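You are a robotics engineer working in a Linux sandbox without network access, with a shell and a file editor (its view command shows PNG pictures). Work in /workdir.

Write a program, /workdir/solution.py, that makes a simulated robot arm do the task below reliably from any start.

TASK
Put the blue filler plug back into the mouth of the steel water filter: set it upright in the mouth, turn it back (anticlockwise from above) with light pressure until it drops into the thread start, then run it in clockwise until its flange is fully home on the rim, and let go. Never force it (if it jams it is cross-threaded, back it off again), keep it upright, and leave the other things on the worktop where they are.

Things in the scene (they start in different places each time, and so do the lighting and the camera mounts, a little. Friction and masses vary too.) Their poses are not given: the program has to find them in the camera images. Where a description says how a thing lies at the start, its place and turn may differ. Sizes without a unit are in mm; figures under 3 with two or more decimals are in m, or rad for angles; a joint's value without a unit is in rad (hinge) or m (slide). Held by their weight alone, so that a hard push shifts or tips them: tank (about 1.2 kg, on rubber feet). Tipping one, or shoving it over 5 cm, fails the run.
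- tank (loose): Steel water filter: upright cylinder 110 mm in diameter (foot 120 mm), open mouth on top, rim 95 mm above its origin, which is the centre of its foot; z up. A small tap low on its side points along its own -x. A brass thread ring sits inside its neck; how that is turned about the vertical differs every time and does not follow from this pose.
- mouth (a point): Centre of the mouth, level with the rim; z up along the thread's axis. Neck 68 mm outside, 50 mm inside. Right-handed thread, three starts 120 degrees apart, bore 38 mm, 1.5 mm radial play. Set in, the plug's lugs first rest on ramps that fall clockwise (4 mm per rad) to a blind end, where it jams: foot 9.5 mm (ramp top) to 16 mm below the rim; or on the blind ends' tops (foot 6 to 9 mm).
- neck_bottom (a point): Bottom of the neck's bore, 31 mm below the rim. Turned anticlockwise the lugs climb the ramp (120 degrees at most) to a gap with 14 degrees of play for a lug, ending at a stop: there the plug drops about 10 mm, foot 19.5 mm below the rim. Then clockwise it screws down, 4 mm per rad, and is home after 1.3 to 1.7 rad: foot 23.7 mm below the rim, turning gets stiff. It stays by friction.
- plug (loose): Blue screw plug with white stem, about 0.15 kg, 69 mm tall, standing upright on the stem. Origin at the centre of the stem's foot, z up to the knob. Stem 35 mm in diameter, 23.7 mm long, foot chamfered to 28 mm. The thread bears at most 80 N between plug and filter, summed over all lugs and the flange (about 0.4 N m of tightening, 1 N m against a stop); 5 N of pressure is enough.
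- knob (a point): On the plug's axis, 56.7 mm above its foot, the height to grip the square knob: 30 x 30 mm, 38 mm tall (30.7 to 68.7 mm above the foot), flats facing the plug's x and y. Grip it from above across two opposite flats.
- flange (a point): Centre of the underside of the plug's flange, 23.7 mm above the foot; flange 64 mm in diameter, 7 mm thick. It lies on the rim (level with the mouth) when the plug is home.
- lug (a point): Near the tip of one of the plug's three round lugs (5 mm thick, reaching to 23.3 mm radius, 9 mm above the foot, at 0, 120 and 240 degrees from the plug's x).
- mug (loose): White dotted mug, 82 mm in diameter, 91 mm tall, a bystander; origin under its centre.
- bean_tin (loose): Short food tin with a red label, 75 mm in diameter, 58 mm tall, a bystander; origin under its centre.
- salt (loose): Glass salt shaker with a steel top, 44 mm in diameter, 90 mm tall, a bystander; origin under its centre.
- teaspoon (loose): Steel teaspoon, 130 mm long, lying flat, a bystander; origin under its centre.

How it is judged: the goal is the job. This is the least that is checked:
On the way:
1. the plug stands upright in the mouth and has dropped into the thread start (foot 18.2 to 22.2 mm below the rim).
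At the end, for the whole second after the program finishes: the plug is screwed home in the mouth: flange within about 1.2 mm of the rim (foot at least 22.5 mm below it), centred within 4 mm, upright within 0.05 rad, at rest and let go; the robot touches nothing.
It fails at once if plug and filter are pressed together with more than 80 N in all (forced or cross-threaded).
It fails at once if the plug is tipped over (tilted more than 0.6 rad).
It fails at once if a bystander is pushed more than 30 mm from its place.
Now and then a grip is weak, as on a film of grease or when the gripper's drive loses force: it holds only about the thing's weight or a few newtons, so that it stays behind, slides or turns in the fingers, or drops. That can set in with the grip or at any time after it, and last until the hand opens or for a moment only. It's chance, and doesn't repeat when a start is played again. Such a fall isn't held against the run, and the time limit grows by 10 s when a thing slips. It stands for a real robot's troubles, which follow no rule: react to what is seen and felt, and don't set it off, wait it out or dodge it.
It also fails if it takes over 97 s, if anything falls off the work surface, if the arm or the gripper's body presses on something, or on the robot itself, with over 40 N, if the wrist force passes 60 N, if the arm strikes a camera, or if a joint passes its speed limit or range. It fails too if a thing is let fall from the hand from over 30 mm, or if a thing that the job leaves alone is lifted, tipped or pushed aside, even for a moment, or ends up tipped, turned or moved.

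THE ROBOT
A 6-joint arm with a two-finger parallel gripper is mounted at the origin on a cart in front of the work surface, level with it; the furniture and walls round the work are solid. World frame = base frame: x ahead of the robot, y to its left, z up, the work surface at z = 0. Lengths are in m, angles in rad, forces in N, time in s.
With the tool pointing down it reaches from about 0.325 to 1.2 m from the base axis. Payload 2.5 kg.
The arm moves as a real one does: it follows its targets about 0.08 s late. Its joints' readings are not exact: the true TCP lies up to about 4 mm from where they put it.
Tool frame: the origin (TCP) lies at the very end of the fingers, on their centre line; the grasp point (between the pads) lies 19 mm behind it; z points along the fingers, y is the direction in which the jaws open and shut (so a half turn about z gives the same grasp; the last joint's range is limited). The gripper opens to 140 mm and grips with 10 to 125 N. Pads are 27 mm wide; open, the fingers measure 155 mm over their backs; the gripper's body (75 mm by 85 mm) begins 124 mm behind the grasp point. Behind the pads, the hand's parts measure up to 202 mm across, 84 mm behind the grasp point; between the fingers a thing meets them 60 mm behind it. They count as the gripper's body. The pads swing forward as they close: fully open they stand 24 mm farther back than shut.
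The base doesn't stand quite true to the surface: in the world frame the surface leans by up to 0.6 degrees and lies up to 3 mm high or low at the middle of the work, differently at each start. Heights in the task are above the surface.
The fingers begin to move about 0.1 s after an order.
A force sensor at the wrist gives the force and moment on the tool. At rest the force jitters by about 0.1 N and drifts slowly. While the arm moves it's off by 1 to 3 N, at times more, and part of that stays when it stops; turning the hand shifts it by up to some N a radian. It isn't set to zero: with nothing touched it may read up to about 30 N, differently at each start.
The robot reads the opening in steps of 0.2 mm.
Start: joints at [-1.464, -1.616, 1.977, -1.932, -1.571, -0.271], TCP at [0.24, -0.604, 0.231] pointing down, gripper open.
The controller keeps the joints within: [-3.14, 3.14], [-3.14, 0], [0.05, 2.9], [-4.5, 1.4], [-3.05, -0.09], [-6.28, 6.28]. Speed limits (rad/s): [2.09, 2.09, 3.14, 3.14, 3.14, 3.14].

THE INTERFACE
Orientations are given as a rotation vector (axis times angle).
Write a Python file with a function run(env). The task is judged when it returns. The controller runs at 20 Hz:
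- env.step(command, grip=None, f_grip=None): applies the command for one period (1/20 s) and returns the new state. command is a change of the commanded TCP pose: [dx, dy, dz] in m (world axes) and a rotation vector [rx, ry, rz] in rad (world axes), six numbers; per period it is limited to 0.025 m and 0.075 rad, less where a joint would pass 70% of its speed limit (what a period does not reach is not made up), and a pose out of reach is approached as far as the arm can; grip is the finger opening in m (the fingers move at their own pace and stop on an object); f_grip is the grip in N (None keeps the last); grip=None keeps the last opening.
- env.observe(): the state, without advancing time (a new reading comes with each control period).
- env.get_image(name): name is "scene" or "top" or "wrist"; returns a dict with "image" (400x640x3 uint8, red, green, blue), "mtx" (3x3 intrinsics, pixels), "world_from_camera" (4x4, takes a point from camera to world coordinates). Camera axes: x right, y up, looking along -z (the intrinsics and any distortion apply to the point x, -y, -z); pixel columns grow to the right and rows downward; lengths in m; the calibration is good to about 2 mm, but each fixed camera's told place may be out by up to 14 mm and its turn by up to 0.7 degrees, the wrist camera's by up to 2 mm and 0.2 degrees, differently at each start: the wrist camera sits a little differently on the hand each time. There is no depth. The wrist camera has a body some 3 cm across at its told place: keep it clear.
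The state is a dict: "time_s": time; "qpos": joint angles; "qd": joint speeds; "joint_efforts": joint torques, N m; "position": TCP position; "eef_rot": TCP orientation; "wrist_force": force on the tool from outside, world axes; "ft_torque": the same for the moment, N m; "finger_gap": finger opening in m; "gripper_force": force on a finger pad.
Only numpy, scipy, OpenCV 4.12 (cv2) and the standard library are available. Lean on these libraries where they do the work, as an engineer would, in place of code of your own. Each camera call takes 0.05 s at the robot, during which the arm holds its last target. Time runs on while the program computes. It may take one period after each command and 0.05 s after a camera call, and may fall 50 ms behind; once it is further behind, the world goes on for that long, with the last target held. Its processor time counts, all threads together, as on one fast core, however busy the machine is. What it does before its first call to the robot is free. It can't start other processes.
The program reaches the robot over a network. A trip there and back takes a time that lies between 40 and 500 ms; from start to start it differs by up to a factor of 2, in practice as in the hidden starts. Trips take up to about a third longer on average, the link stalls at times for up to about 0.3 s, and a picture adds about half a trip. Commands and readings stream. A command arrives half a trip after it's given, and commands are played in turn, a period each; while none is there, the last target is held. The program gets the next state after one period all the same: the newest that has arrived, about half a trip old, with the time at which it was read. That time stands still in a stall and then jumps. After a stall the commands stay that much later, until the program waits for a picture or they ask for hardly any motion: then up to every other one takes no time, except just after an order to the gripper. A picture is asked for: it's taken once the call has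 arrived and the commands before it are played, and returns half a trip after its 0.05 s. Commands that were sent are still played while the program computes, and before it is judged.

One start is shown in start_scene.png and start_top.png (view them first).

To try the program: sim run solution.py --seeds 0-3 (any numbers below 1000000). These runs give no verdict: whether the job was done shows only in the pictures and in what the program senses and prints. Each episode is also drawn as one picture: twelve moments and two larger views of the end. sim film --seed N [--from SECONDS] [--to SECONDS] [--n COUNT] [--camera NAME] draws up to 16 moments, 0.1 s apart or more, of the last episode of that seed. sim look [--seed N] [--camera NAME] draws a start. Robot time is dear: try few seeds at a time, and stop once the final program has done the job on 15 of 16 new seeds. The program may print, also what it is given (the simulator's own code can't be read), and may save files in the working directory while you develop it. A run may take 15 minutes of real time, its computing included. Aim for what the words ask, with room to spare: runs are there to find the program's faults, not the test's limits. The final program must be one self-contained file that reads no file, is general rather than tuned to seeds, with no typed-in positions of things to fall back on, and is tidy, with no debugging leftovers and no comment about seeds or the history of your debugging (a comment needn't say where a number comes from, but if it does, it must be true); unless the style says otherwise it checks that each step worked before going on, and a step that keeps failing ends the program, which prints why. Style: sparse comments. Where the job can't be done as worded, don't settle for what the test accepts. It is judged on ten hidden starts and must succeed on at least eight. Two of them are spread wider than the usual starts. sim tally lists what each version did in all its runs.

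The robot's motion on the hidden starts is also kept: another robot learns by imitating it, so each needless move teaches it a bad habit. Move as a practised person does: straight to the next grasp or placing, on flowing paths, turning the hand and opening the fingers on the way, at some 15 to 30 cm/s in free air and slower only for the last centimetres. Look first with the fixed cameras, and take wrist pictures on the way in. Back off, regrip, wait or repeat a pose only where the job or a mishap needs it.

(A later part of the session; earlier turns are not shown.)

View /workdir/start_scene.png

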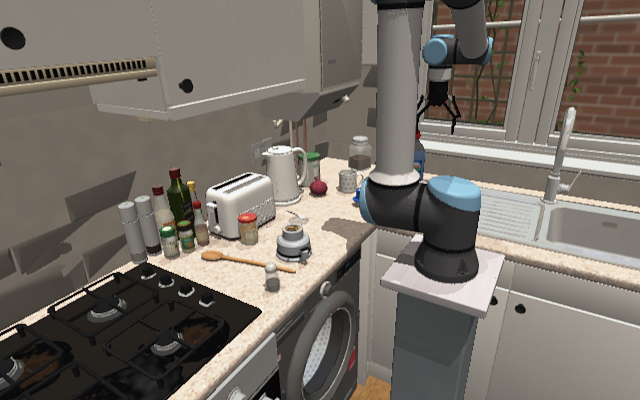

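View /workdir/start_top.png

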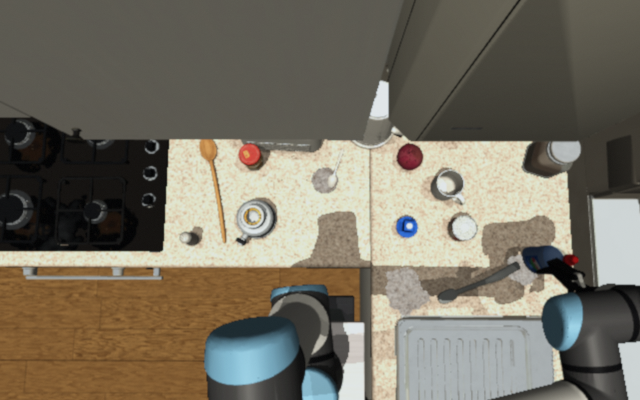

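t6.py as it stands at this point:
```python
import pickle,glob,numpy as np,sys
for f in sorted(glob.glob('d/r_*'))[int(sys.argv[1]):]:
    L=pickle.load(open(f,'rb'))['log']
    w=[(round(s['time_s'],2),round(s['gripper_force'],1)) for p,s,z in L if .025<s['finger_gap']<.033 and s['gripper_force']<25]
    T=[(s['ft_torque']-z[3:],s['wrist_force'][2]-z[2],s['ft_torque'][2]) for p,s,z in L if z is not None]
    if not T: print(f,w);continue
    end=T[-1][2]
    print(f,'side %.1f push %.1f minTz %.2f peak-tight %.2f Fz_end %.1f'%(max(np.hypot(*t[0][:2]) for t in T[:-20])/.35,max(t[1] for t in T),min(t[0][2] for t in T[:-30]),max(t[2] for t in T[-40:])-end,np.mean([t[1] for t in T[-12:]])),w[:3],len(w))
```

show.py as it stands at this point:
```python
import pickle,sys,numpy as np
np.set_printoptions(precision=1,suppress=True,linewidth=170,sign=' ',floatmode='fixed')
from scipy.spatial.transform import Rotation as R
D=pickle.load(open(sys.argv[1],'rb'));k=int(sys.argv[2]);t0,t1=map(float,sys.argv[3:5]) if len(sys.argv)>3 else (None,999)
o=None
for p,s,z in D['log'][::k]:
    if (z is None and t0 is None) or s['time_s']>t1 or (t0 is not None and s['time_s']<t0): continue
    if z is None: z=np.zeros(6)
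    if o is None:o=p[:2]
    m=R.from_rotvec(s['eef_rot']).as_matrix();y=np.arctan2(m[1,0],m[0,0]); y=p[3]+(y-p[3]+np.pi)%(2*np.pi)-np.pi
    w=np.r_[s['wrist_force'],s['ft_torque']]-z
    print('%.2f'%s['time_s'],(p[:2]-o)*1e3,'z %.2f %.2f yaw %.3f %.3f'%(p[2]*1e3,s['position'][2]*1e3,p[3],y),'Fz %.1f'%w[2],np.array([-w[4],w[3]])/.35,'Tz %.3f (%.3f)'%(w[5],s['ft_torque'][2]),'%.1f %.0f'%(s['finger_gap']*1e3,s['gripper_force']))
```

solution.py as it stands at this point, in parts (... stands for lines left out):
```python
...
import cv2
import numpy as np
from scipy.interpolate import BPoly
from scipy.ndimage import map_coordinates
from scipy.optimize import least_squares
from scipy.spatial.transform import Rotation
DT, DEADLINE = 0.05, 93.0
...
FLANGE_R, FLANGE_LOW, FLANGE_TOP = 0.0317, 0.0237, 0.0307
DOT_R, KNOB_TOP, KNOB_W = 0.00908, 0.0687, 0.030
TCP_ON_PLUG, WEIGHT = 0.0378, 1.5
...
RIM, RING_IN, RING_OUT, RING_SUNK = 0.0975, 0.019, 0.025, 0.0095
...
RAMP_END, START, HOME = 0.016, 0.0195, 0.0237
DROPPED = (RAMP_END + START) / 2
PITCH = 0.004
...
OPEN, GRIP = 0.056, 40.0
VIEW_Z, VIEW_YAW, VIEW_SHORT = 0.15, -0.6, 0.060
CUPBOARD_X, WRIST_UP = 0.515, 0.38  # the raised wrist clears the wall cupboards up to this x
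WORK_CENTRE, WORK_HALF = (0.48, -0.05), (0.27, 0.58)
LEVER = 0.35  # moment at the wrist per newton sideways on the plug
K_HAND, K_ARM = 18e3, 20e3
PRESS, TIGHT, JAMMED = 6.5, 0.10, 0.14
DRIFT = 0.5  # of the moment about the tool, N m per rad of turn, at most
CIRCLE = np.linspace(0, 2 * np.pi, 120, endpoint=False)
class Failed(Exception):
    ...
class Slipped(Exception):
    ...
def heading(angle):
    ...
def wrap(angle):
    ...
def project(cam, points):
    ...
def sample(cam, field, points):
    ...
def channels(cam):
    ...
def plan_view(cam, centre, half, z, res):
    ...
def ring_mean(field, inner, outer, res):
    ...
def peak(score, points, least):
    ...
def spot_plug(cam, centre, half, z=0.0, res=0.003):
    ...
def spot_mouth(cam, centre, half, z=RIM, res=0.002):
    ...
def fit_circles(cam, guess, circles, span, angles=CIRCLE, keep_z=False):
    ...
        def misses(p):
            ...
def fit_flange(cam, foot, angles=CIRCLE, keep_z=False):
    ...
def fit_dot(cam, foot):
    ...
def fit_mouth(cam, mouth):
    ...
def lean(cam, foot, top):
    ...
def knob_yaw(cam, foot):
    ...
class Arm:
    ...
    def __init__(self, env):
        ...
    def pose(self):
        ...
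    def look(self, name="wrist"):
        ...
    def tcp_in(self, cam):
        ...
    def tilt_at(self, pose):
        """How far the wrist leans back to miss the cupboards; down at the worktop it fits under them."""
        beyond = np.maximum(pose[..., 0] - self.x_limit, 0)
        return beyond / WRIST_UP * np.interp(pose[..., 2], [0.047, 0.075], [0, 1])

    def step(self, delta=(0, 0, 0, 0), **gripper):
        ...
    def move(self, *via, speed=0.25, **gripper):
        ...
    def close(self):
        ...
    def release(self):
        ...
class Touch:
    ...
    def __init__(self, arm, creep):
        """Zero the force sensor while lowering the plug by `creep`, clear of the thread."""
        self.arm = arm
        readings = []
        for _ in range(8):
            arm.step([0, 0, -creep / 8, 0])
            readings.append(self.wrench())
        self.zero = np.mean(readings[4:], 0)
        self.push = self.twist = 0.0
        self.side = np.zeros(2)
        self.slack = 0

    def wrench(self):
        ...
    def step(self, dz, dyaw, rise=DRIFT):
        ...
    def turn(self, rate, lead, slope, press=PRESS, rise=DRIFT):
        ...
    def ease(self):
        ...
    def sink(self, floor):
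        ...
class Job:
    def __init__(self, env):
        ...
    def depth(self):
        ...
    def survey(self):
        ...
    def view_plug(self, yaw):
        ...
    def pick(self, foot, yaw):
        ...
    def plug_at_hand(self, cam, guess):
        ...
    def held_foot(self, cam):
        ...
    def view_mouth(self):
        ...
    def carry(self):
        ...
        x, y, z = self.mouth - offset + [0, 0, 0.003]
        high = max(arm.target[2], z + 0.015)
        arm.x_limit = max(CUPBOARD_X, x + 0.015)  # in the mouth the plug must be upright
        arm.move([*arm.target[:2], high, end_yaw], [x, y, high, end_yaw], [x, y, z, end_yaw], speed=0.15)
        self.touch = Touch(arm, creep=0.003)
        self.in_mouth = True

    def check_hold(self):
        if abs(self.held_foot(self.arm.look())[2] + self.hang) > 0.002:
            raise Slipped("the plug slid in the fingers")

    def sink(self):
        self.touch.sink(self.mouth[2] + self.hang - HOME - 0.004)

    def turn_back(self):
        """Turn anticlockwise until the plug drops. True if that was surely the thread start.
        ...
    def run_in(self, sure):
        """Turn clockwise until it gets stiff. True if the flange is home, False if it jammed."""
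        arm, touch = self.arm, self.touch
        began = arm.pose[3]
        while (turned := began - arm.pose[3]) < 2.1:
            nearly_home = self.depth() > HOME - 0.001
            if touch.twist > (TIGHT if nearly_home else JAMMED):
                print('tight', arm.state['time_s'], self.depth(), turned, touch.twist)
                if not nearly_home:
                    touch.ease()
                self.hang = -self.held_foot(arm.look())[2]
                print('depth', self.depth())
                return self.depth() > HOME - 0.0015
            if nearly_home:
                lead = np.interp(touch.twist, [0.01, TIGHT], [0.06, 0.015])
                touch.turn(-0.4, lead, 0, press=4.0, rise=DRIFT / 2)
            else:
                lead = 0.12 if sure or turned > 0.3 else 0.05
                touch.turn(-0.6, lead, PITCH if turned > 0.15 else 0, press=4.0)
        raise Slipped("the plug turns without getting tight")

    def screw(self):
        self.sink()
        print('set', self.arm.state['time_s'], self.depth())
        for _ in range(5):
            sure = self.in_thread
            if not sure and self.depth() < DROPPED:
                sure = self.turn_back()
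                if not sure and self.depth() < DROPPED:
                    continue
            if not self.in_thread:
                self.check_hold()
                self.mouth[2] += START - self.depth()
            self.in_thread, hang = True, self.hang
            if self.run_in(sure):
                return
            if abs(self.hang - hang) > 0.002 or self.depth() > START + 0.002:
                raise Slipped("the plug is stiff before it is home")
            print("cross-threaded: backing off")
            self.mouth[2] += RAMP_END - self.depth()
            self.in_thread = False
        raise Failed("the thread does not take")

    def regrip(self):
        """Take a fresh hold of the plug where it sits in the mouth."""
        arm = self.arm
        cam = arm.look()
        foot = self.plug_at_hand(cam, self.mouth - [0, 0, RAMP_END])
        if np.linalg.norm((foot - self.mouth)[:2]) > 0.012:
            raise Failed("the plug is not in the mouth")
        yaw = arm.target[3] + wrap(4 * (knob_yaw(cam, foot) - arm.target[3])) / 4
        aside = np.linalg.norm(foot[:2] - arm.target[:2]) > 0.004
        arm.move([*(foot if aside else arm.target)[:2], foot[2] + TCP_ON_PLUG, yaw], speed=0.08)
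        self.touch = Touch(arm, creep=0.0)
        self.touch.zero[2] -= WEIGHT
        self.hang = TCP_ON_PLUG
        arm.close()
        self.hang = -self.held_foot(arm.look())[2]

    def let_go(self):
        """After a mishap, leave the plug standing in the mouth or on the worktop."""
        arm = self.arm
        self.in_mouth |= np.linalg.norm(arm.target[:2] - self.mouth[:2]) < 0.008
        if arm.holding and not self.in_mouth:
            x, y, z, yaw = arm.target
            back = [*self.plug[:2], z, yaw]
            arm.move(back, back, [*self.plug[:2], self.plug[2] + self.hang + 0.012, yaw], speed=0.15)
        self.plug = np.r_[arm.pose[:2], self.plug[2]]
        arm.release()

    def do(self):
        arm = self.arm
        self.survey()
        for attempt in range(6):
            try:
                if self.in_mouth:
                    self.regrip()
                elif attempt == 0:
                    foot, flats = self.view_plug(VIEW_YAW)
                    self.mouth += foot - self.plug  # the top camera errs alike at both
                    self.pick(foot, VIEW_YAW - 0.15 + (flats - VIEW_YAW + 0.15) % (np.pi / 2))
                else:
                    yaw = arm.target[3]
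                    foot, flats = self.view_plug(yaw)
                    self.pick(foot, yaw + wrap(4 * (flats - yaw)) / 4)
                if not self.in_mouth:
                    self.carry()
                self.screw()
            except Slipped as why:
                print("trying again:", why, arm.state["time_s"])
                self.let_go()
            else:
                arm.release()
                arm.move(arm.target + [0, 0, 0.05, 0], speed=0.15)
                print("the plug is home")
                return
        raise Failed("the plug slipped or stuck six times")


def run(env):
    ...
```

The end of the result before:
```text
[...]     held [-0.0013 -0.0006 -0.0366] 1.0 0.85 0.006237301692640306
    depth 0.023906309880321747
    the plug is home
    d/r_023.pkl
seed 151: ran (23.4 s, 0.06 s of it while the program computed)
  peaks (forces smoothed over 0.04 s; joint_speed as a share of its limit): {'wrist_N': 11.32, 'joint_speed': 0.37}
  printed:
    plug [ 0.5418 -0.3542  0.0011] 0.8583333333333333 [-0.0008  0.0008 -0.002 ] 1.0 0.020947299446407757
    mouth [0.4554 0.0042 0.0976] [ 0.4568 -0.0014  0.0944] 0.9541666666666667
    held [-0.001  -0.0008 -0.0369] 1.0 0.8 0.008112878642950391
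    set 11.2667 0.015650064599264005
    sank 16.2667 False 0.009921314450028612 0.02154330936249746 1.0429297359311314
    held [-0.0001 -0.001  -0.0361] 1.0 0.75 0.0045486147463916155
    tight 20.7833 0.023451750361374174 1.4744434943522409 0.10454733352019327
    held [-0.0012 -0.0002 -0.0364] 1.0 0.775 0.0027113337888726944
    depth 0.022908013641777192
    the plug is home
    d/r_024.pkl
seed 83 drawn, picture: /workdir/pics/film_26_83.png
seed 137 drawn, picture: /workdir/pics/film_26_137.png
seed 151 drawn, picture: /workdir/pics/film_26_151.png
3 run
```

```bash
cd /workdir; python3 t6.py 18; python3 show.py d/r_025.pkl 3 10 14; python3 - <<'E'
import pickle,numpy as np
np.set_printoptions(precision=1,suppress=True,linewidth=150)
for f in ('d/r_024.pkl','d/r_025.pkl'):
    print(f)
    for p,s,z in pickle.load(open(f,'rb'))['log'][::3]:
        if 3<s['time_s']<7: print('%.2f'%s['time_s'],p[:3]*1e3,s['position']*1e3,s['joint_efforts'],s['wrist_force'],s['eef_rot']*57.3)
E
sim film --seed 137 --from 3 --to 8 --n 12 --camera scene
```

View /workdir/pics/film_26_137.png

```text
d/r_023.pkl side 3.2 push 11.3 minTz -0.05 peak-tight 0.17 Fz_end 1.0 [(18.75, 15.5)] 1
d/r_024.pkl side 3.8 push 13.0 minTz -0.06 peak-tight 0.19 Fz_end 1.0 [(21.2, 0.0)] 1
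d/r_025.pkl side 6.4 push 14.9 minTz -0.25 peak-tight 0.18 Fz_end 1.7 [(5.55, 7.0), (8.91, 22.1), (8.96, 13.4)] 5
10.11 [ 0.0  0.0] z 127.60 128.41 yaw 1.918 1.918 Fz -0.5 [-0.0  0.0] Tz 0.003 (0.010) 28.2 47
10.26 [ 0.0  0.0] z 126.69 127.49 yaw 1.918 1.918 Fz -0.5 [-0.0 -0.0] Tz 0.003 (0.010) 28.2 47
10.39 [ 0.0  0.0] z 125.84 126.66 yaw 1.918 1.918 Fz -0.4 [ 0.0 -0.0] Tz -0.004 (0.002) 28.2 47
10.54 [ 0.0  0.0] z 124.95 125.80 yaw 1.918 1.918 Fz -0.3 [-0.0  0.0] Tz 0.006 (0.013) 28.2 47
10.71 [ 0.0  0.0] z 124.02 124.83 yaw 1.918 1.918 Fz -0.1 [-0.0  0.0] Tz -0.002 (0.005) 28.2 47
10.86 [ 0.0  0.0] z 123.16 123.92 yaw 1.918 1.918 Fz -0.2 [-0.0  0.0] Tz 0.003 (0.010) 28.2 47
11.01 [ 0.0  0.0] z 122.27 123.01 yaw 1.918 1.918 Fz -0.2 [-0.0  0.0] Tz -0.007 (0.000) 28.2 47
11.13 [ 0.0  0.0] z 121.28 122.27 yaw 1.918 1.918 Fz 0.0 [-0.0 -0.0] Tz 0.007 (0.014) 28.2 47
11.31 [ 0.0  0.0] z 120.47 121.40 yaw 1.918 1.918 Fz 0.0 [-0.0 -0.0] Tz 0.001 (0.008) 28.2 47
11.46 [ 0.0  0.0] z 119.72 120.48 yaw 1.918 1.918 Fz -0.2 [-0.0 -0.0] Tz 0.002 (0.009) 28.2 47
11.61 [ 0.0  0.0] z 118.87 119.63 yaw 1.918 1.918 Fz -0.1 [-0.0 -0.0] Tz 0.002 (0.009) 28.2 47
11.76 [ 0.0  0.0] z 118.00 118.77 yaw 1.918 1.918 Fz 0.2 [-0.1  0.1] Tz 0.001 (0.008) 28.2 47
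11.90 [-0.1  0.0] z 117.93 118.33 yaw 1.918 1.918 Fz 8.6 [-1.7  0.8] Tz -0.002 (0.005) 28.2 48
12.06 [-0.3  0.1] z 118.31 118.35 yaw 1.978 1.918 Fz 7.2 [-0.6  0.6] Tz -0.003 (0.004) 28.2 48
12.21 [-0.3  0.1] z 118.58 118.54 yaw 2.060 1.972 Fz 3.2 [ 0.1 -0.2] Tz -0.013 (-0.017) 28.2 47
12.36 [-0.2  0.1] z 118.68 118.72 yaw 2.150 2.055 Fz 1.4 [ 4.2  1.8] Tz -0.095 (-0.133) 28.2 47
12.51 [ 0.1  0.2] z 117.63 118.62 yaw 2.142 2.137 Fz 1.9 [-0.4  0.0] Tz -0.194 (-0.273) 28.2 47
12.66 [-0.2  0.2] z 117.95 118.12 yaw 2.138 2.142 Fz 14.9 [-6.2  1.6] Tz -0.127 (-0.222) 28.2 48
12.81 [-0.8  0.4] z 118.36 118.30 yaw 2.198 2.138 Fz 6.5 [-1.2  0.4] Tz -0.099 (-0.198) 28.2 48
12.95 [-0.7  0.4] z 118.42 118.54 yaw 2.166 2.187 Fz 1.7 [ 0.9 -0.2] Tz -0.177 (-0.287) 28.2 47
13.09 [-0.7  0.4] z 118.42 118.57 yaw 2.103 2.181 Fz 2.8 [-0.1  0.2] Tz 0.112 (-0.017) 28.2 47
13.26 [-0.7  0.4] z 118.07 118.56 yaw 2.103 2.106 Fz 3.2 [ 0.0  0.3] Tz 0.080 (-0.007) 28.2 47
13.40 [-0.7  0.4] z 117.69 118.42 yaw 2.103 2.103 Fz 7.0 [-1.3  0.7] Tz 0.072 (-0.009) 28.2 48
13.73 [-0.8  0.4] z 117.99 118.41 yaw 2.103 2.103 Fz 5.5 [ 0.9  0.1] Tz 0.066 (-0.016) 28.2 47
13.88 [-0.8  0.4] z 117.99 118.27 yaw 2.103 2.103 Fz 1.4 [-0.1  0.0] Tz 0.063 (-0.018) 34.0 0
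d/r_024.pkl
3.07 [ 533.6 -353.9  120.1] [ 523.7 -354.1  138.8] [ -0.2 -36.1 -38.7  -4.7   0.2  -1.7] [-1.4 -2.9 -0.4] [-175.6   38.4   -2. ]
3.22 [ 539.2 -353.8   98.2] [ 532.3 -354.   122.9] [ -0.3 -38.9 -38.8  -4.1  -0.2   2.4] [-0.4 -1.8 -0. ] [-178.1   23.2   -4.1]
3.37 [ 541.  -353.8   75.7] [ 538.6 -353.9  101.4] [ -0.1 -43.5 -39.2  -3.9  -0.2   2.6] [-0.7 -2.  -1.4] [-179.3   12.2   -5.6]
3.52 [ 541.4 -353.8   54.9] [ 540.8 -353.9   78.8] [ 11.7 -34.8 -45.8  -1.7  -2.1   2.2] [-3.3 -1.5 -0.7] [-179.6    8.1   -6. ]
3.67 [ 541.4 -353.8   42.2] [ 541.1 -353.8   57.5] [ -2.2 -55.4 -36.7  -4.3   0.5  -0. ] [-1.3 -3.9 -1.1] [-179.8    7.2   -2.3]
3.82 [ 541.4 -353.8   37.9] [ 541.5 -353.8   43.7] [ -2.2 -58.1 -35.6  -4.3   0.4  -0.2] [ 0.5 -2.7 -0.4] [-179.9    7.1   -0.1]
3.97 [ 541.4 -353.8   37.9] [ 541.3 -353.7   38. ] [  0.4 -53.9 -36.9  -4.   -0.   -0. ] [-1.  -3.  -0.6] [-179.9    7.1    0. ]
4.12 [ 541.4 -353.8   37.9] [ 541.4 -353.8   37.8] [  0.1 -50.  -35.4  -4.2   0.   -0. ] [-1.  -2.3  0.6] [-179.9    7.1    0. ]
4.27 [ 541.4 -353.8   37.9] [ 541.6 -354.    38.2] [  0.1 -48.8 -34.1  -3.8  -0.   -0. ] [-0.7 -2.9  1.7] [179.9  -7.1   0. ]
4.41 [ 541.4 -353.8   44.9] [ 541.6 -354.    38.2] [  0.3 -51.2 -34.8  -3.5  -0.    0. ] [-0.6 -3.   0.2] [179.9  -7.1   0. ]
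4.56 [ 541.4 -353.7   62.3] [ 541.1 -353.6   42.6] [ -3.4 -61.5 -36.1  -5.    0.7  -0.4] [-1.3 -2.8 -3.7] [-179.8    7.1    0. ]
4.71 [ 540.9 -352.2   93.6] [ 541.4 -353.6   58.2] [ -2.9 -57.4 -36.8  -4.7   0.7  -0.4] [-0.4 -2.6 -2.3] [-179.8    7.    -2.6]
4.87 [ 537.4 -341.5  128.7] [ 540.4 -352.2   86. ] [  8.  -45.9 -44.1  -3.6  -0.7  -0.3] [-3.  -2.9 -3. ] [-179.6    6.6   -5.9]
5.02 [ 527.9 -312.8  149.4] [ 538.2 -344.5  122. ] [  8.3 -41.8 -34.2  -4.6  -0.2  -2.1] [-1.  -4.2 -0.4] [-179.8    2.9   -5.5]
5.17 [ 516.5 -278.2  156.9] [ 530.2 -319.3  146.6] [  2.3 -31.3 -37.   -4.9   0.1  -0.4] [-0.7 -4.1 -1.7] [179.7   8.    3.6]
5.31 [ 504.9 -243.   159.8] [ 519.5 -287.   155.6] [ -3.6 -34.6 -39.8  -5.3   0.7  -0. ] [-1.2 -2.5 -0.7] [178.6  21.7   1.1]
5.47 [ 493.2 -207.7  160.8] [ 507.2 -249.8  159.4] [ -0.6 -28.2 -42.8  -4.5   0.1   0.4] [-1.2 -4.8 -0.3] [176.1  37.5   0. ]
5.62 [ 481.5 -172.3  161. ] [ 495.5 -214.4  160.6] [  0.1 -23.2 -43.7  -4.4  -0.    0.5] [-2.1 -2.3 -1.3] [-172.2  -52.3    0. ]
5.77 [ 469.9 -136.9  160.7] [ 483.8 -179.   160.9] [  0.1 -19.  -44.1  -4.4  -0.    0.5] [-0.1 -2.7 -1. ] [-167.2  -66.7    0. ]
5.91 [ 458.2 -101.6  160.2] [ 472.8 -145.6  160.7] [  0.1 -15.  -44.4  -4.4  -0.    0.5] [-1.8 -3.8 -0.4] [-161.3  -79.8    0. ]
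6.07 [448.7 -72.9 159.8] [ 460.5 -108.4  160.2] [ -2.   -8.8 -45.3  -4.5  -0.    0.9] [-2.4 -3.5 -1.9] [-153.6  -93.9    0. ]
6.22 [443.6 -57.4 159.5] [450.3 -77.7 159.8] [ -7.7  -1.6 -46.4  -4.7  -0.1   1.6] [-0.5 -2.2 -3. ] [-146.3 -104.9   -0. ]
6.56 [442.8 -54.  159.4] [442.5 -54.3 159.3] [ -0.3  -7.5 -44.6  -4.4  -0.    0.1] [-0.1 -3.5 -1.6] [-140.2 -112.9    0. ]
6.71 [444.6 -47.4 159.2] [442.7 -54.  159.3] [  4.4  -8.  -44.4  -4.4   0.1   0.4] [-0.2 -4.  -1.9] [-140.2 -112.9    0. ]
6.87 [448.7 -33.  157.6] [444.2 -48.6 159.1] [ -9.8  -8.7 -44.6  -4.3  -0.2  -1.1] [ 0.3 -1.8 -1.2] [-140.2 -112.9    0. ]
d/r_025.pkl
3.12 [ 514.6 -123.7  150.1] [ 508.4 -134.5  151.9] [ -7.6 -24.1 -42.5  -4.1  -0.1  -0.3] [ 0.7 -4.   1.8] [-171.6   54.4    0. ]
3.45 [ 515.6 -123.1  149.6] [ 515.  -122.9  150. ] [  0.1 -22.9 -42.   -4.3   0.   -0.4] [-0.4 -5.1  2. ] [-172.    53.2    0. ]
3.60 [ 518.6 -123.7  147.7] [ 515.7 -123.2  149.6] [  0.1 -22.1 -41.7  -4.5   0.1  -1.7] [ 0.  -4.7  2.2] [-172.5   51.5   -0.2]
3.75 [ 524.2 -124.7  144. ] [ 518.9 -123.8  147.6] [ -0.1 -22.3 -41.6  -4.5   0.1  -1.5] [-1.2 -4.8  3. ] [-174.4   44.    -0.9]
3.88 [ 531.1 -126.   139.1] [ 523.8 -124.7  144.4] [  0.  -22.9 -41.4  -4.4   0.1  -0.7] [-1.4 -4.8  1.6] [-176.9   32.1   -2.1]
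4.04 [ 538.1 -127.3  133.6] [ 530.6 -125.9  139.5] [  0.1 -23.6 -41.2  -4.4   0.1  -0.2] [-2.6 -5.6  1.6] [-179.1   15.3   -3.7]
4.20 [ 545.  -128.6  127.1] [ 537.9 -127.3  133.7] [  0.2 -24.7 -41.   -4.3   0.    0.5] [-2.6 -4.   1.8] [179.9   2.6   5.4]
4.35 [ 551.9 -129.8  119.1] [ 544.8 -128.6  127.3] [  0.1 -25.  -40.4  -4.3   0.1   0.5] [-1.3 -5.1  1.8] [178.3  19.6   7. ]
4.49 [ 558.8 -131.1  107.2] [ 551.4 -129.8  119.8] [  0.1 -24.9 -39.5  -4.4   0.1   0.5] [-1.9 -7.4  0.8] [175.2  35.3   8.4]
4.64 [ 564.5 -132.2   86.1] [ 558.4 -131.1  108.3] [ -0.3 -22.2 -37.   -4.7   0.1   0.5] [-1.8 -6.8  2.8] [170.2  51.6   9.7]
4.80 [ 566.1 -132.5   66.7] [ 564.4 -132.3   86.8] [  0.4 -29.9 -38.   -4.   -0.    3.2] [-2.2 -6.4  2.8] [164.5  65.1  10.7]
4.95 [ 566.3 -132.5   52.7] [ 565.4 -132.2   66.8] [  1.2 -33.1 -39.6  -3.7  -0.    0.8] [-3.1 -5.9  2. ] [163.7  69.3   7.8]
5.10 [ 566.4 -132.5   42.4] [ 566.3 -132.5   53.2] [ -1.9 -43.7 -34.2  -4.8   0.4  -0.1] [-2.4 -6.7  0.1] [164.8  70.7   2.5]
5.24 [ 566.4 -132.5   38. ] [ 566.7 -132.6   43.5] [ -1.4 -46.5 -33.8  -4.6   0.3  -0.2] [-0.9 -7.2  1.6] [165.4  71.    0.1]
5.40 [ 566.4 -132.5   38. ] [ 566.2 -132.5   38. ] [  0.5 -42.5 -36.5  -4.1   0.   -0. ] [-2.7 -6.5  1.4] [-165.4  -71.1    0. ]
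5.55 [ 566.4 -132.5   38. ] [ 566.3 -132.5   37.9] [ -0.1 -38.7 -35.5  -4.6  -0.1   0. ] [-3.7 -4.6  2.6] [-165.4  -71.1    0. ]
5.67 [ 566.4 -132.5   38. ] [ 566.5 -132.6   38.1] [  0.4 -38.8 -34.3  -3.9   0.1   0. ] [-2.5 -6.7  2.5] [165.4  71.    0. ]
5.85 [ 566.4 -132.5   44.8] [ 566.5 -132.6   38.1] [  0.4 -39.6 -34.5  -3.8   0.   -0. ] [-2.5 -6.9  2.2] [165.4  71.1   0. ]
6.00 [ 566.3 -132.5   54.7] [ 566.  -132.3   41.4] [ -0.6 -47.6 -37.6  -4.8   0.2  -0.1] [-3.  -7.5 -1.1] [-165.4  -71.     0. ]
6.15 [ 566.3 -132.5   68.4] [ 566.4 -132.5   51.5] [ -1.8 -43.  -34.5  -5.1   0.4  -0.2] [-2.2 -6.8 -0.1] [164.9  70.9   1.9]
6.30 [ 566.  -132.4   95.9] [ 566.2 -132.4   63.7] [ -0.1 -35.5 -37.1  -4.7   0.3  -0.1] [-3.3 -7.3 -0.2] [163.6  70.3   6.7]
6.44 [ 563.3 -131.3  131.9] [ 565.1 -131.9   82.6] [  6.5 -31.2 -51.9  -2.6  -0.8   0.3] [-3.8 -6.7 -3.2] [162.4  70.1  10.5]
6.60 [ 553.4 -127.4  154.8] [ 564.2 -131.7  120.6] [  1.4 -25.4 -40.4  -4.5  -0.1  -3.1] [-3.  -6.1 -0.2] [161.1  72.5  10.5]
6.75 [ 542.8 -123.3  159.9] [ 557.  -129.   150.6] [ -0.6 -12.3 -35.2  -5.7   0.2  -0.1] [-3.5 -6.9  2.1] [155.8  83.6   8.6]
6.89 [ 532.1 -119.1  161. ] [ 546.7 -124.8  158.8] [ -0.3 -21.5 -41.7  -5.    0.2   0.5] [-3.1 -7.2  1.2] [148.2  97.2   6.2]
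picture: /workdir/pics/part_1_137.png
```

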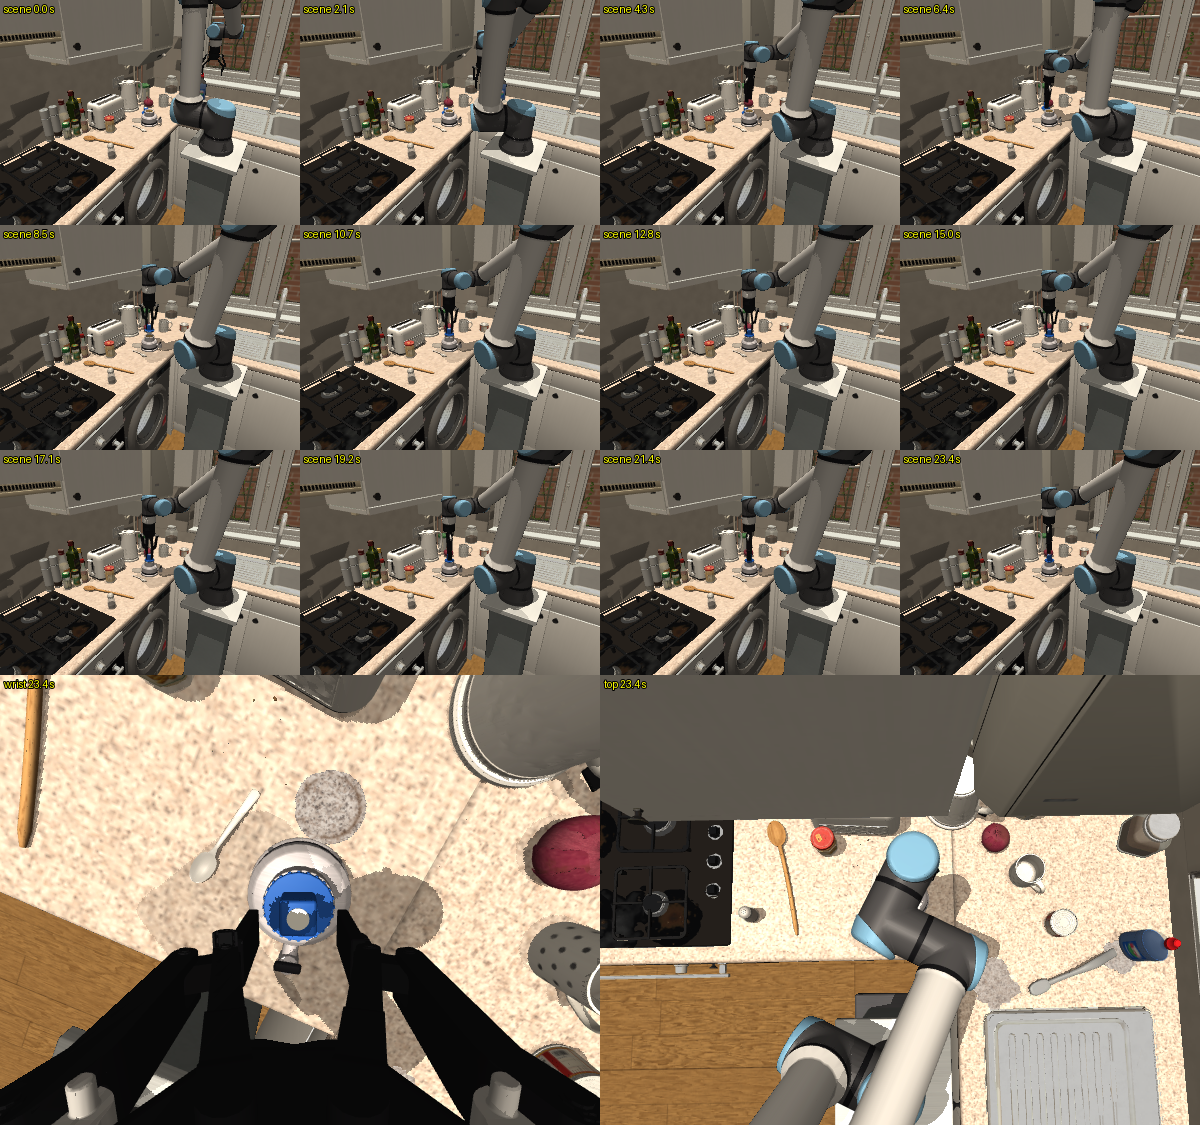

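```bash
cd /workdir; python3 - <<'E'
import re
s=open('solution.py').read()
s=re.sub(r"\n *print\('[^\n]*","",s)
def rep(a,b):
    global s
    assert s.count(a)==1,a
    s=s.replace(a,b)
rep('''        return beyond / WRIST_UP * np.interp(pose[..., 2], [0.047, 0.075], [0, 1])
''','''        raised = np.interp(pose[..., 2], [0.044, 0.080], [0, np.pi])
        return beyond / WRIST_UP * (1 - np.cos(raised)) / 2
''')
rep('''        for _ in range(8):
            arm.step([0, 0, -creep / 8, 0])
            readings.append(self.wrench())
        self.zero = np.mean(readings[4:], 0)
''','''        for i in range(40):
            arm.step([0, 0, -creep / 8 if i < 8 else 0, 0])
            if i >= 4 and np.linalg.norm((arm.pose - arm.target)[:3]) < 0.0022:
                readings.append(self.wrench())
            if len(readings) == 4:
                break
        else:
            raise Failed("the arm does not reach the mouth")
        self.zero = np.mean(readings, 0)
''')
rep('''                self.hang = -self.held_foot(arm.look())[2]
                return self.depth() > HOME - 0.0015
''','''                self.slid()
                return self.depth() > HOME - 0.0012
''')
rep('''    def check_hold(self):
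        if abs(self.held_foot(self.arm.look())[2] + self.hang) > 0.002:
            raise Slipped("the plug slid in the fingers")
''','''    def slid(self):
        """Look whether the plug has slid in the fingers, and if so note its new place."""
        hang = -self.held_foot(self.arm.look())[2]
        if abs(hang - self.hang) < 0.0018:
            return False
        self.hang = hang
        return True
''')
rep('''                self.check_hold()
''','''                if self.slid():
                    raise Slipped("the plug slid in the fingers")
''')
rep("if abs(self.hang - hang) > 0.002 or","if self.hang != hang or")
rep('''print("trying again:", why, arm.state["time_s"])''','''print("trying again:", why)''')
rep('''                arm.release()
                arm.move(arm.target + [0, 0, 0.05, 0], speed=0.15)
                print("the plug is home")
''','''                print(f"the plug is tight, its foot {1e3 * self.depth():.1f} mm below the rim")
                arm.release()
                arm.move(arm.target + [0, 0, 0.05, 0], speed=0.15)
''')
open('solution.py','w').write(s)
E
cat solution.py
```

```text
"""Screw the blue filler plug back into the water filter. Units: m, rad, N, s."""
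import cv2
import numpy as np
from scipy.interpolate import BPoly
from scipy.ndimage import map_coordinates
from scipy.optimize import least_squares
from scipy.spatial.transform import Rotation

DT, DEADLINE = 0.05, 93.0

# Plug, heights above its foot
FLANGE_R, FLANGE_LOW, FLANGE_TOP = 0.0317, 0.0237, 0.0307
DOT_R, KNOB_TOP, KNOB_W = 0.00908, 0.0687, 0.030
TCP_ON_PLUG, WEIGHT = 0.0378, 1.5

# Filter, as the wrist camera measures it
RIM, RING_IN, RING_OUT, RING_SUNK = 0.0975, 0.019, 0.025, 0.0095
# Thread, depths of the plug's foot below the rim
RAMP_END, START, HOME = 0.016, 0.0195, 0.0237
DROPPED = (RAMP_END + START) / 2
PITCH = 0.004

# Robot
OPEN, GRIP = 0.056, 40.0
VIEW_Z, VIEW_YAW, VIEW_SHORT = 0.15, -0.6, 0.060
CUPBOARD_X, WRIST_UP = 0.515, 0.38  # the raised wrist clears the wall cupboards up to this x
WORK_CENTRE, WORK_HALF = (0.48, -0.05), (0.27, 0.58)
LEVER = 0.35  # moment at the wrist per newton sideways on the plug
K_HAND, K_ARM = 18e3, 20e3
PRESS, TIGHT, JAMMED = 6.5, 0.10, 0.14
DRIFT = 0.5  # of the moment about the tool, N m per rad of turn, at most

CIRCLE = np.linspace(0, 2 * np.pi, 120, endpoint=False)


class Failed(Exception):
    """A step cannot be done."""


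class Slipped(Exception):
    """The plug is no longer held properly."""


def heading(angle):
    return np.stack([np.cos(angle), np.sin(angle), np.zeros_like(angle)], -1)


def wrap(angle):
    return (angle + np.pi) % (2 * np.pi) - np.pi


# ---------------------------------------------------------------- vision

def project(cam, points):
    k, pose = cam["mtx"], cam["world_from_camera"]
    c = (points - pose[:3, 3]) @ pose[:3, :3]
    return np.stack([k[0, 2] - k[0, 0] * c[..., 0] / c[..., 2],
                     k[1, 2] + k[1, 1] * c[..., 1] / c[..., 2]], -1)


def sample(cam, field, points):
    uv = project(cam, points)
    return map_coordinates(field, [uv[..., 1], uv[..., 0]], order=1, mode="nearest")


def channels(cam):
    return cv2.split(cam["image"].astype(np.float32))


def plan_view(cam, centre, half, z, res):
    """The picture resampled on a level plane: colour channels and the grid's points."""
    x, y = (np.arange(-h, h, res) + c for c, h in zip(centre, half))
    points = np.stack(np.broadcast_arrays(x[:, None], y, z), -1)
    image = cv2.remap(cam["image"], project(cam, points).astype(np.float32), None, cv2.INTER_LINEAR)
    return cv2.split(image.astype(np.float32)), points


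def ring_mean(field, inner, outer, res):
    n = int(outer / res) + 1
    r = np.hypot(*np.mgrid[-n:n + 1, -n:n + 1]) * res
    kernel = ((r >= inner) & (r <= outer)).astype(np.float32)
    mean = cv2.filter2D(field, -1, kernel / kernel.sum())
    return np.pad(mean[n:-n, n:-n], n, constant_values=np.nan)


def peak(score, points, least):
    i = np.unravel_index(np.nanargmax(score), score.shape)
    return points[i].copy() if score[i] > least else None


def spot_plug(cam, centre, half, z=0.0, res=0.003):
    """Rough place of the plug's foot: a blue disc of the flange's size."""
    (r, _, b), points = plan_view(cam, centre, half, z + FLANGE_TOP, res)
    blue = np.clip((b - r) / (b + r + 30), 0, 0.25)
    score = ring_mean(blue, 0.016, 0.029, res) - 3 * ring_mean(blue, 0.042, 0.052, res)
    found = peak(score, points, 0.06)
    return None if found is None else found - [0, 0, FLANGE_TOP]


def spot_mouth(cam, centre, half, z=RIM, res=0.002):
    """Rough place of the mouth: a brass ring with grey inside and around it."""
    (r, g, b), points = plan_view(cam, centre, half, z - RING_SUNK, res)
    level = np.maximum(np.maximum(r, g), b) + 30
    brass = (np.minimum(r, g) - b) / level
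    colour = (level - 30 - np.minimum(np.minimum(r, g), b)) / level
    around = np.maximum(ring_mean(brass, 0, 0.013, res), ring_mean(brass, 0.029, 0.044, res))
    score = ring_mean(brass, RING_IN, RING_OUT, res) - around
    score -= np.maximum(ring_mean(colour, 0.029, 0.044, res) - 0.1, 0)
    found = peak(score, points, 0.07)
    return None if found is None else found + [0, 0, RING_SUNK]


def fit_circles(cam, guess, circles, span, angles=CIRCLE, keep_z=False):
    """Place of level, coaxial circles, each (field that falls outwards, radius, heights).

    Returns the place and the share of the outline that fits it.
    """
    eye, out = cam["world_from_camera"][:3, 3], heading(angles)
    place, free = np.array(guess, float), 2 if keep_z else 3
    for width, scale in ((span, 5e-4), (0.0025, 3e-4), (0.002, 2e-4)):
        edges = []
        for field, radius, heights in circles:
            r = radius + np.arange(-width, width, 1e-4)
            centre = place + [0, 0, heights[0]]
            profile = sample(cam, field, centre + out[:, None] * r[:, None])
            fall = profile[:, :-12] - profile[:, 12:]
            weight = np.maximum(fall - 0.5 * fall.max(1, keepdims=True), 0) + 1e-9
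            points = centre + out * (weight @ r[6:-6] / weight.sum(1))[:, None]
            rays = points[fall.max(1) > 8] - eye
            edges.append((rays[:, :2] / rays[:, 2:], radius, heights))
        if sum(len(e[0]) for e in edges) < 20:
            return place, 0.0

        def misses(p):
            z = guess[2] if keep_z else p[2]
            return np.concatenate([
                np.min([np.linalg.norm(eye[:2] + slopes * (z + h - eye[2]) - p[:2], axis=1)
                        for h in heights], 0) - radius
                for slopes, radius, heights in edges]) / scale

        place[:free] = least_squares(misses, place[:free], loss="cauchy", x_scale=1e-3, max_nfev=12).x
    return place, np.sum(abs(misses(place)) * scale < 8e-4) / (len(angles) * len(circles))


def fit_flange(cam, foot, angles=CIRCLE, keep_z=False):
    r, _, b = channels(cam)
    return fit_circles(cam, foot, [(b - r, FLANGE_R, (FLANGE_TOP, FLANGE_LOW))], 0.006, angles, keep_z)


def fit_dot(cam, foot):
    """The plug's foot from the white dot on its knob, taking it to be upright."""
    (r, _, b), points = plan_view(cam, foot[:2], (0.04, 0.04), foot[2] + KNOB_TOP, 0.001)
    blue = np.clip((b - r) / (b + r + 30), 0, 0.25)
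    dot = peak(ring_mean(blue, 0.011, 0.014, 0.001) - 2 * ring_mean(blue, 0, 0.008, 0.001), points, 0.08)
    if dot is None:
        return foot, 0.0
    return fit_circles(cam, dot - [0, 0, KNOB_TOP], [(channels(cam)[0], DOT_R, (KNOB_TOP,))], 0.0035)


def fit_mouth(cam, mouth):
    r, _, b = channels(cam)
    return fit_circles(cam, mouth, [(r - b, RING_OUT, (-RING_SUNK,)), (b - r, RING_IN, (-RING_SUNK,))], 0.004)


def lean(cam, foot, top):
    """Tilt of the plug from its foot as placed by the flange and as placed by the dot."""
    eye = cam["world_from_camera"][:3, 3]
    ray = foot + [0, 0, FLANGE_TOP] - eye
    flange = eye + ray * (top[2] + FLANGE_TOP - eye[2]) / ray[2]
    return np.linalg.norm(flange[:2] - top[:2]) / (KNOB_TOP - FLANGE_TOP)


def knob_yaw(cam, foot):
    """Turn of the knob's flats, modulo a quarter turn, from the straight edges round it."""
    shade = np.log(channels(cam)[2] + 20)
    yaws = np.radians(np.arange(0, 360, 1.5))
    normal, tangent = heading(yaws)[:, None, None], heading(yaws + np.pi / 2)[:, None, None]
    along = np.linspace(-0.011, 0.011, 15)[:, None]
    across = np.arange(0.0115, 0.0181, 0.0005)[:, None, None]
    score = 0
    for height in (KNOB_TOP, FLANGE_TOP):
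        patch = sample(cam, shade, foot + [0, 0, height] + normal * across + tangent * along)
        score += (np.clip(patch[:, 2:] - patch[:, :-2], -0.1, 0.1).mean(2) ** 2).sum(1)
    return yaws[np.argmax(score.reshape(4, -1).sum(0))]


# ---------------------------------------------------------------- arm

class Arm:
    """The arm with its tool pointing down; a pose is [x, y, z, yaw]."""

    def __init__(self, env):
        self.env = env
        self.state = env.observe()
        self.target = np.zeros(4)
        self.target = self.pose
        self.last_delta = np.zeros(4)
        self.holding = False
        self.x_limit, self.tilt = CUPBOARD_X, 0.0
        self.mount = np.linalg.solve(env.get_image("wrist")["world_from_camera"], [*self.target[:3], 1])

    @property
    def pose(self):
        x_axis = Rotation.from_rotvec(self.state["eef_rot"]).apply([1, 0, 0])
        yaw = self.target[3] + wrap(np.arctan2(x_axis[1], x_axis[0]) - self.target[3])
        return np.r_[self.state["position"], yaw]

    def look(self, name="wrist"):
        cam = self.env.get_image(name)
        self.state = self.env.observe()
        return cam

    def tcp_in(self, cam):
        """Where the TCP was when this wrist picture was taken."""
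        return (cam["world_from_camera"] @ self.mount)[:3]

    def tilt_at(self, pose):
        """How far the wrist leans back to miss the cupboards; down at the worktop it fits under them."""
        beyond = np.maximum(pose[..., 0] - self.x_limit, 0)
        raised = np.interp(pose[..., 2], [0.044, 0.080], [0, np.pi])
        return beyond / WRIST_UP * (1 - np.cos(raised)) / 2

    def step(self, delta=(0, 0, 0, 0), **gripper):
        self.last_delta = np.array(delta, float)
        self.target = self.target + delta
        tilt = np.clip(self.tilt_at(self.target), self.tilt - 0.035, self.tilt + 0.035)
        turn = Rotation.from_euler("y", -tilt) * Rotation.from_euler("yz", [self.tilt, delta[3]])
        self.tilt = tilt
        self.state = self.env.step([*delta[:3], *turn.as_rotvec()], **gripper)
        if self.holding and not -0.005 < self.state["finger_gap"] - KNOB_W < 0.002:
            self.holding = False
            for _ in range(3):
                self.step(0.5 * self.last_delta)
            raise Slipped("the fingers do not lie on the knob's flats")

    def move(self, *via, speed=0.25, **gripper):
        """Follow the Bezier curve with the given control poses, easing in and out."""
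        curve = BPoly(np.array([self.target, *via])[:, None], [0, 1])
        u = np.linspace(0, 1, 200)
        d, tilting = np.diff(curve(u), axis=0), np.diff(self.tilt_at(curve(u)))
        cost = np.max([np.linalg.norm(d[:, :3], axis=1) / speed, abs(d[:, 3]) / 1.3, abs(tilting) / 0.5], 0)
        clock = np.r_[0, np.cumsum(cost + 1e-9)]
        ease = min(0.4, np.sqrt(0.4 * clock[-1]))
        n = int(np.ceil((clock[-1] + ease) / DT))
        t = (np.arange(n) + 0.5) * DT
        progress = np.cumsum(np.minimum(np.minimum(t, n * DT - t), ease))
        for pose in curve(np.interp(progress / progress[-1] * clock[-1], clock, u)):
            self.step(pose - self.target, **gripper)

    def close(self):
        for _ in range(30):
            gap = self.state["finger_gap"]
            self.step(grip=0.0, f_grip=GRIP)
            now = self.state["finger_gap"]
            if now < KNOB_W + 0.002 and abs(now - gap) < 3e-4:
                break
        self.holding = True
        self.step()

    def release(self):
        self.holding = False
        for _ in range(30):
            self.step(grip=OPEN)
            if self.state["finger_gap"] > OPEN - 0.012:
                return
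        raise Failed("the gripper does not open")


class Touch:
    """Compliant moves with the plug in the mouth.

    Readings arrive late, so the target may lead the measured pose only by so much:
    that bounds the force of a contact before it is felt.
    """

    def __init__(self, arm, creep):
        """Zero the force sensor while lowering the plug by `creep`, clear of the thread."""
        self.arm = arm
        readings = []
        for i in range(40):
            arm.step([0, 0, -creep / 8 if i < 8 else 0, 0])
            if i >= 4 and np.linalg.norm((arm.pose - arm.target)[:3]) < 0.0022:
                readings.append(self.wrench())
            if len(readings) == 4:
                break
        else:
            raise Failed("the arm does not reach the mouth")
        self.zero = np.mean(readings, 0)
        self.push = self.twist = 0.0
        self.side = np.zeros(2)
        self.slack = 0

    def wrench(self):
        return np.r_[self.arm.state["wrist_force"], self.arm.state["ft_torque"]]

    def step(self, dz, dyaw, rise=DRIFT):
        """One period, giving way sideways. A slow change of the twist is taken for drift."""
        arm = self.arm
        if arm.state["time_s"] > DEADLINE:
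            raise Failed("out of time")
        before, read_at = arm.pose[3], arm.state["time_s"]
        give = self.side - np.clip(self.side, -0.4, 0.4)
        arm.step(np.r_[np.clip(5e-5 * give, -2e-4, 2e-4), dz, dyaw])
        w = self.wrench() - self.zero
        turned = abs(arm.pose[3] - before)
        self.zero[5] += np.clip(w[5], -DRIFT * turned, rise * turned)
        self.push, self.twist = w[2], w[5]
        self.side = np.array([-w[4], w[3]]) / LEVER * (arm.state["time_s"] > read_at)
        self.slack = self.slack + 1 if arm.state["gripper_force"] < GRIP / 3 else 0
        if self.slack > 8:
            raise Slipped("the grip has gone slack")
        if self.push > 35 or np.hypot(*self.side) > 15:
            raise Slipped("the plug binds in the mouth")

    def turn(self, rate, lead, slope, press=PRESS, rise=DRIFT):
        """One period of turning while pressing on a surface that rises by `slope` per rad."""
        pose, target = self.arm.pose, self.arm.target
        ahead = target[3] - pose[3]
        dyaw = np.sign(rate) * np.clip(lead - np.sign(rate) * ahead, 0, abs(rate) * DT)
        surface = pose[2] + self.push / K_HAND + slope * ahead
        wanted = surface - press / K_HAND - press / K_ARM
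        self.step(slope * dyaw + 0.4 * (wanted - target[2]), dyaw, rise)

    def ease(self):
        """Take the twist off after running against a stop."""
        back = self.arm.pose[3] - self.arm.target[3] + 0.04 * np.sign(self.twist)
        for _ in range(4):
            self.step(0, back / 4)
        for _ in range(3):
            self.step(0, 0)

    def sink(self, floor):
        """Lower the plug until it rests on something."""
        felt = 0
        while felt < 3:
            pose, target = self.arm.pose, self.arm.target
            if pose[2] < floor:
                raise Slipped("the hand went down without meeting the thread")
            felt = felt + 1 if self.push > 3.5 else 0
            if felt:
                self.turn(0, 0, 0)
            else:
                yield_yaw = 0.03 * (self.twist - np.clip(self.twist, -0.08, 0.08))
                self.step(-np.clip(0.0011 - (pose[2] - target[2]), 0, 3.5e-4), yield_yaw)


# ---------------------------------------------------------------- the job

class Job:
    def __init__(self, env):
        self.arm = Arm(env)
        self.plug = self.mouth = self.touch = None
        self.hang = TCP_ON_PLUG  # of the plug's foot below the TCP
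        self.in_mouth = False
        self.in_thread = False

    def depth(self):
        return self.mouth[2] - (self.arm.pose[2] - self.hang)

    def survey(self):
        for _ in range(3):
            cam = self.arm.look("top")
            self.plug = spot_plug(cam, WORK_CENTRE, WORK_HALF)
            self.mouth = spot_mouth(cam, WORK_CENTRE, WORK_HALF)
            if self.plug is not None and self.mouth is not None:
                return
        raise Failed("the top camera does not show both the plug and the filter")

    def view_plug(self, yaw):
        """Measure the standing plug from above: its foot and the turn of its knob."""
        arm, place = self.arm, self.plug
        arm.x_limit = CUPBOARD_X
        for _ in range(3):
            view = np.array([min(place[0], CUPBOARD_X), place[1], VIEW_Z, yaw])
            if arm.target[2] < VIEW_Z - 0.01:
                arm.move([*arm.target[:2], VIEW_Z, arm.target[3]], view, grip=OPEN)
            else:
                arm.move(view, grip=OPEN)
            cam = arm.look()
            rough = spot_plug(cam, place[:2], (0.18, 0.18))
            if rough is not None:
                foot, share = fit_flange(cam, rough)
                top, dot_share = fit_dot(cam, foot)
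                if min(share, dot_share) > 0.55 and lean(cam, foot, top) < 0.15 and abs(foot[2]) < 0.02:
                    return (foot + top) / 2, knob_yaw(cam, top)
                place = rough
            place = place - 0.03 * heading(yaw)
        raise Failed("the wrist camera shows no plug standing on the worktop")

    def pick(self, foot, yaw):
        self.plug, self.hang = foot, TCP_ON_PLUG
        x, y, z = foot + [0, 0, TCP_ON_PLUG]
        self.arm.move([x, y, z + 0.08, yaw], [x, y, z + 0.06, yaw], [x, y, z, yaw], speed=0.16)
        self.arm.close()

    def plug_at_hand(self, cam, guess):
        """The foot of the plug that is between the fingers."""
        top, share = fit_dot(cam, guess)
        in_sight = self.arm.target[3] + np.linspace(-1.5, 1.5, 80)
        foot, flange_share = fit_flange(cam, top, in_sight, keep_z=True)
        if share < 0.4 or flange_share < 0.3 or lean(cam, foot, top) > 0.14:
            raise Slipped("the plug is not upright between the fingers")
        return top

    def held_foot(self, cam):
        """Where the foot of the held plug is from the TCP."""
        tcp = self.arm.tcp_in(cam)
        return self.plug_at_hand(cam, tcp - [0, 0, self.hang]) - tcp

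    def view_mouth(self):
        arm = self.arm
        for _ in range(3):
            cam = arm.look()
            rough = spot_mouth(cam, self.mouth[:2], (0.11, 0.11), self.mouth[2])
            if rough is not None:
                mouth, share = fit_mouth(cam, rough)
                if share > 0.5 and abs(mouth[2] - self.mouth[2]) < 0.015:
                    self.mouth = np.r_[mouth[:2], (mouth[2] + self.mouth[2]) / 2]
                    return cam
            arm.move(arm.target - np.r_[0.015 * heading(arm.target[3]), 0])
        raise Failed("the wrist camera does not show the mouth")

    def carry(self):
        """Bring the plug to the mouth, camera first, so that one picture shows both."""
        arm = self.arm
        x, y, _, yaw = arm.target
        off = wrap(yaw - np.arctan2(self.mouth[1] - y, self.mouth[0] - x))
        widest = np.arccos(np.clip((self.mouth[0] - CUPBOARD_X) / VIEW_SHORT, -1, 1))
        end_yaw = yaw + np.clip(off, -0.45, 0.45) - off
        end_yaw += np.clip(wrap(end_yaw), -widest, widest) - wrap(end_yaw)
        view = self.mouth - VIEW_SHORT * heading(end_yaw) + [0, 0, TCP_ON_PLUG + 0.024]
        above = [x, y, view[2] + 0.005, yaw]
        arm.move(above, above, [*view, end_yaw])

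        offset = self.held_foot(self.view_mouth())
        self.hang = -offset[2]
        x, y, z = self.mouth - offset + [0, 0, 0.003]
        high = max(arm.target[2], z + 0.015)
        arm.x_limit = max(CUPBOARD_X, x + 0.015)  # in the mouth the plug must be upright
        arm.move([*arm.target[:2], high, end_yaw], [x, y, high, end_yaw], [x, y, z, end_yaw], speed=0.15)
        self.touch = Touch(arm, creep=0.003)
        self.in_mouth = True

    def slid(self):
        """Look whether the plug has slid in the fingers, and if so note its new place."""
        hang = -self.held_foot(self.arm.look())[2]
        if abs(hang - self.hang) < 0.0018:
            return False
        self.hang = hang
        return True

    def sink(self):
        self.touch.sink(self.mouth[2] + self.hang - HOME - 0.004)

    def turn_back(self):
        """Turn anticlockwise until the plug drops. True if that was surely the thread start.

        A drop after a short turn may be one from a blind end's top onto the next ramp.
        """
        arm, touch = self.arm, self.touch
        began, light = arm.pose[3], 0
        maybe_there = self.depth() > RAMP_END
        while (turned := arm.pose[3] - began) < 2.3:
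            light = light + 1 if touch.push < 1.5 else 0
            stopped = touch.twist < -JAMMED
            if stopped or light >= 2:
                height, light = arm.pose[2], 0
                if stopped:
                    touch.ease()
                self.sink()
                fall = height - arm.pose[2]
                if fall > 0.005:
                    return stopped or turned > 0.7 or (fall > 0.0093 and self.depth() > DROPPED)
                if stopped and turned < 0.5 and self.depth() > RAMP_END - 0.002:
                    return True
                if stopped:
                    break
            touch.turn(0.6, 0.05 if maybe_there and turned < 0.3 else 0.12, PITCH)
        raise Slipped("the plug does not drop into the thread start")

    def run_in(self, sure):
        """Turn clockwise until it gets stiff. True if the flange is home, False if it jammed."""
        arm, touch = self.arm, self.touch
        began = arm.pose[3]
        while (turned := began - arm.pose[3]) < 2.1:
            nearly_home = self.depth() > HOME - 0.001
            if touch.twist > (TIGHT if nearly_home else JAMMED):
                if not nearly_home:
                    touch.ease()
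                self.slid()
                return self.depth() > HOME - 0.0012
            if nearly_home:
                lead = np.interp(touch.twist, [0.01, TIGHT], [0.06, 0.015])
                touch.turn(-0.4, lead, 0, press=4.0, rise=DRIFT / 2)
            else:
                lead = 0.12 if sure or turned > 0.3 else 0.05
                touch.turn(-0.6, lead, PITCH if turned > 0.15 else 0, press=4.0)
        raise Slipped("the plug turns without getting tight")

    def screw(self):
        self.sink()
        for _ in range(5):
            sure = self.in_thread
            if not sure and self.depth() < DROPPED:
                sure = self.turn_back()
                if not sure and self.depth() < DROPPED:
                    continue
            if not self.in_thread:
                if self.slid():
                    raise Slipped("the plug slid in the fingers")
                self.mouth[2] += START - self.depth()
            self.in_thread, hang = True, self.hang
            if self.run_in(sure):
                return
            if self.hang != hang or self.depth() > START + 0.002:
                raise Slipped("the plug is stiff before it is home")
            print("cross-threaded: backing off")
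            self.mouth[2] += RAMP_END - self.depth()
            self.in_thread = False
        raise Failed("the thread does not take")

    def regrip(self):
        """Take a fresh hold of the plug where it sits in the mouth."""
        arm = self.arm
        cam = arm.look()
        foot = self.plug_at_hand(cam, self.mouth - [0, 0, RAMP_END])
        if np.linalg.norm((foot - self.mouth)[:2]) > 0.012:
            raise Failed("the plug is not in the mouth")
        yaw = arm.target[3] + wrap(4 * (knob_yaw(cam, foot) - arm.target[3])) / 4
        aside = np.linalg.norm(foot[:2] - arm.target[:2]) > 0.004
        arm.move([*(foot if aside else arm.target)[:2], foot[2] + TCP_ON_PLUG, yaw], speed=0.08)
        self.touch = Touch(arm, creep=0.0)
        self.touch.zero[2] -= WEIGHT
        self.hang = TCP_ON_PLUG
        arm.close()
        self.hang = -self.held_foot(arm.look())[2]

    def let_go(self):
        """After a mishap, leave the plug standing in the mouth or on the worktop."""
        arm = self.arm
        self.in_mouth |= np.linalg.norm(arm.target[:2] - self.mouth[:2]) < 0.008
        if arm.holding and not self.in_mouth:
            x, y, z, yaw = arm.target
            back = [*self.plug[:2], z, yaw]
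            arm.move(back, back, [*self.plug[:2], self.plug[2] + self.hang + 0.012, yaw], speed=0.15)
        self.plug = np.r_[arm.pose[:2], self.plug[2]]
        arm.release()

    def do(self):
        arm = self.arm
        self.survey()
        for attempt in range(6):
            try:
                if self.in_mouth:
                    self.regrip()
                elif attempt == 0:
                    foot, flats = self.view_plug(VIEW_YAW)
                    self.mouth += foot - self.plug  # the top camera errs alike at both
                    self.pick(foot, VIEW_YAW - 0.15 + (flats - VIEW_YAW + 0.15) % (np.pi / 2))
                else:
                    yaw = arm.target[3]
                    foot, flats = self.view_plug(yaw)
                    self.pick(foot, yaw + wrap(4 * (flats - yaw)) / 4)
                if not self.in_mouth:
                    self.carry()
                self.screw()
            except Slipped as why:
                print("trying again:", why)
                self.let_go()
            else:
                print(f"the plug is tight, its foot {1e3 * self.depth():.1f} mm below the rim")
                arm.release()
                arm.move(arm.target + [0, 0, 0.05, 0], speed=0.15)
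                return
        raise Failed("the plug slipped or stuck six times")


def run(env):
    try:
        Job(env).do()
    except (Failed, Slipped) as why:
        print("stopped:", why)
```

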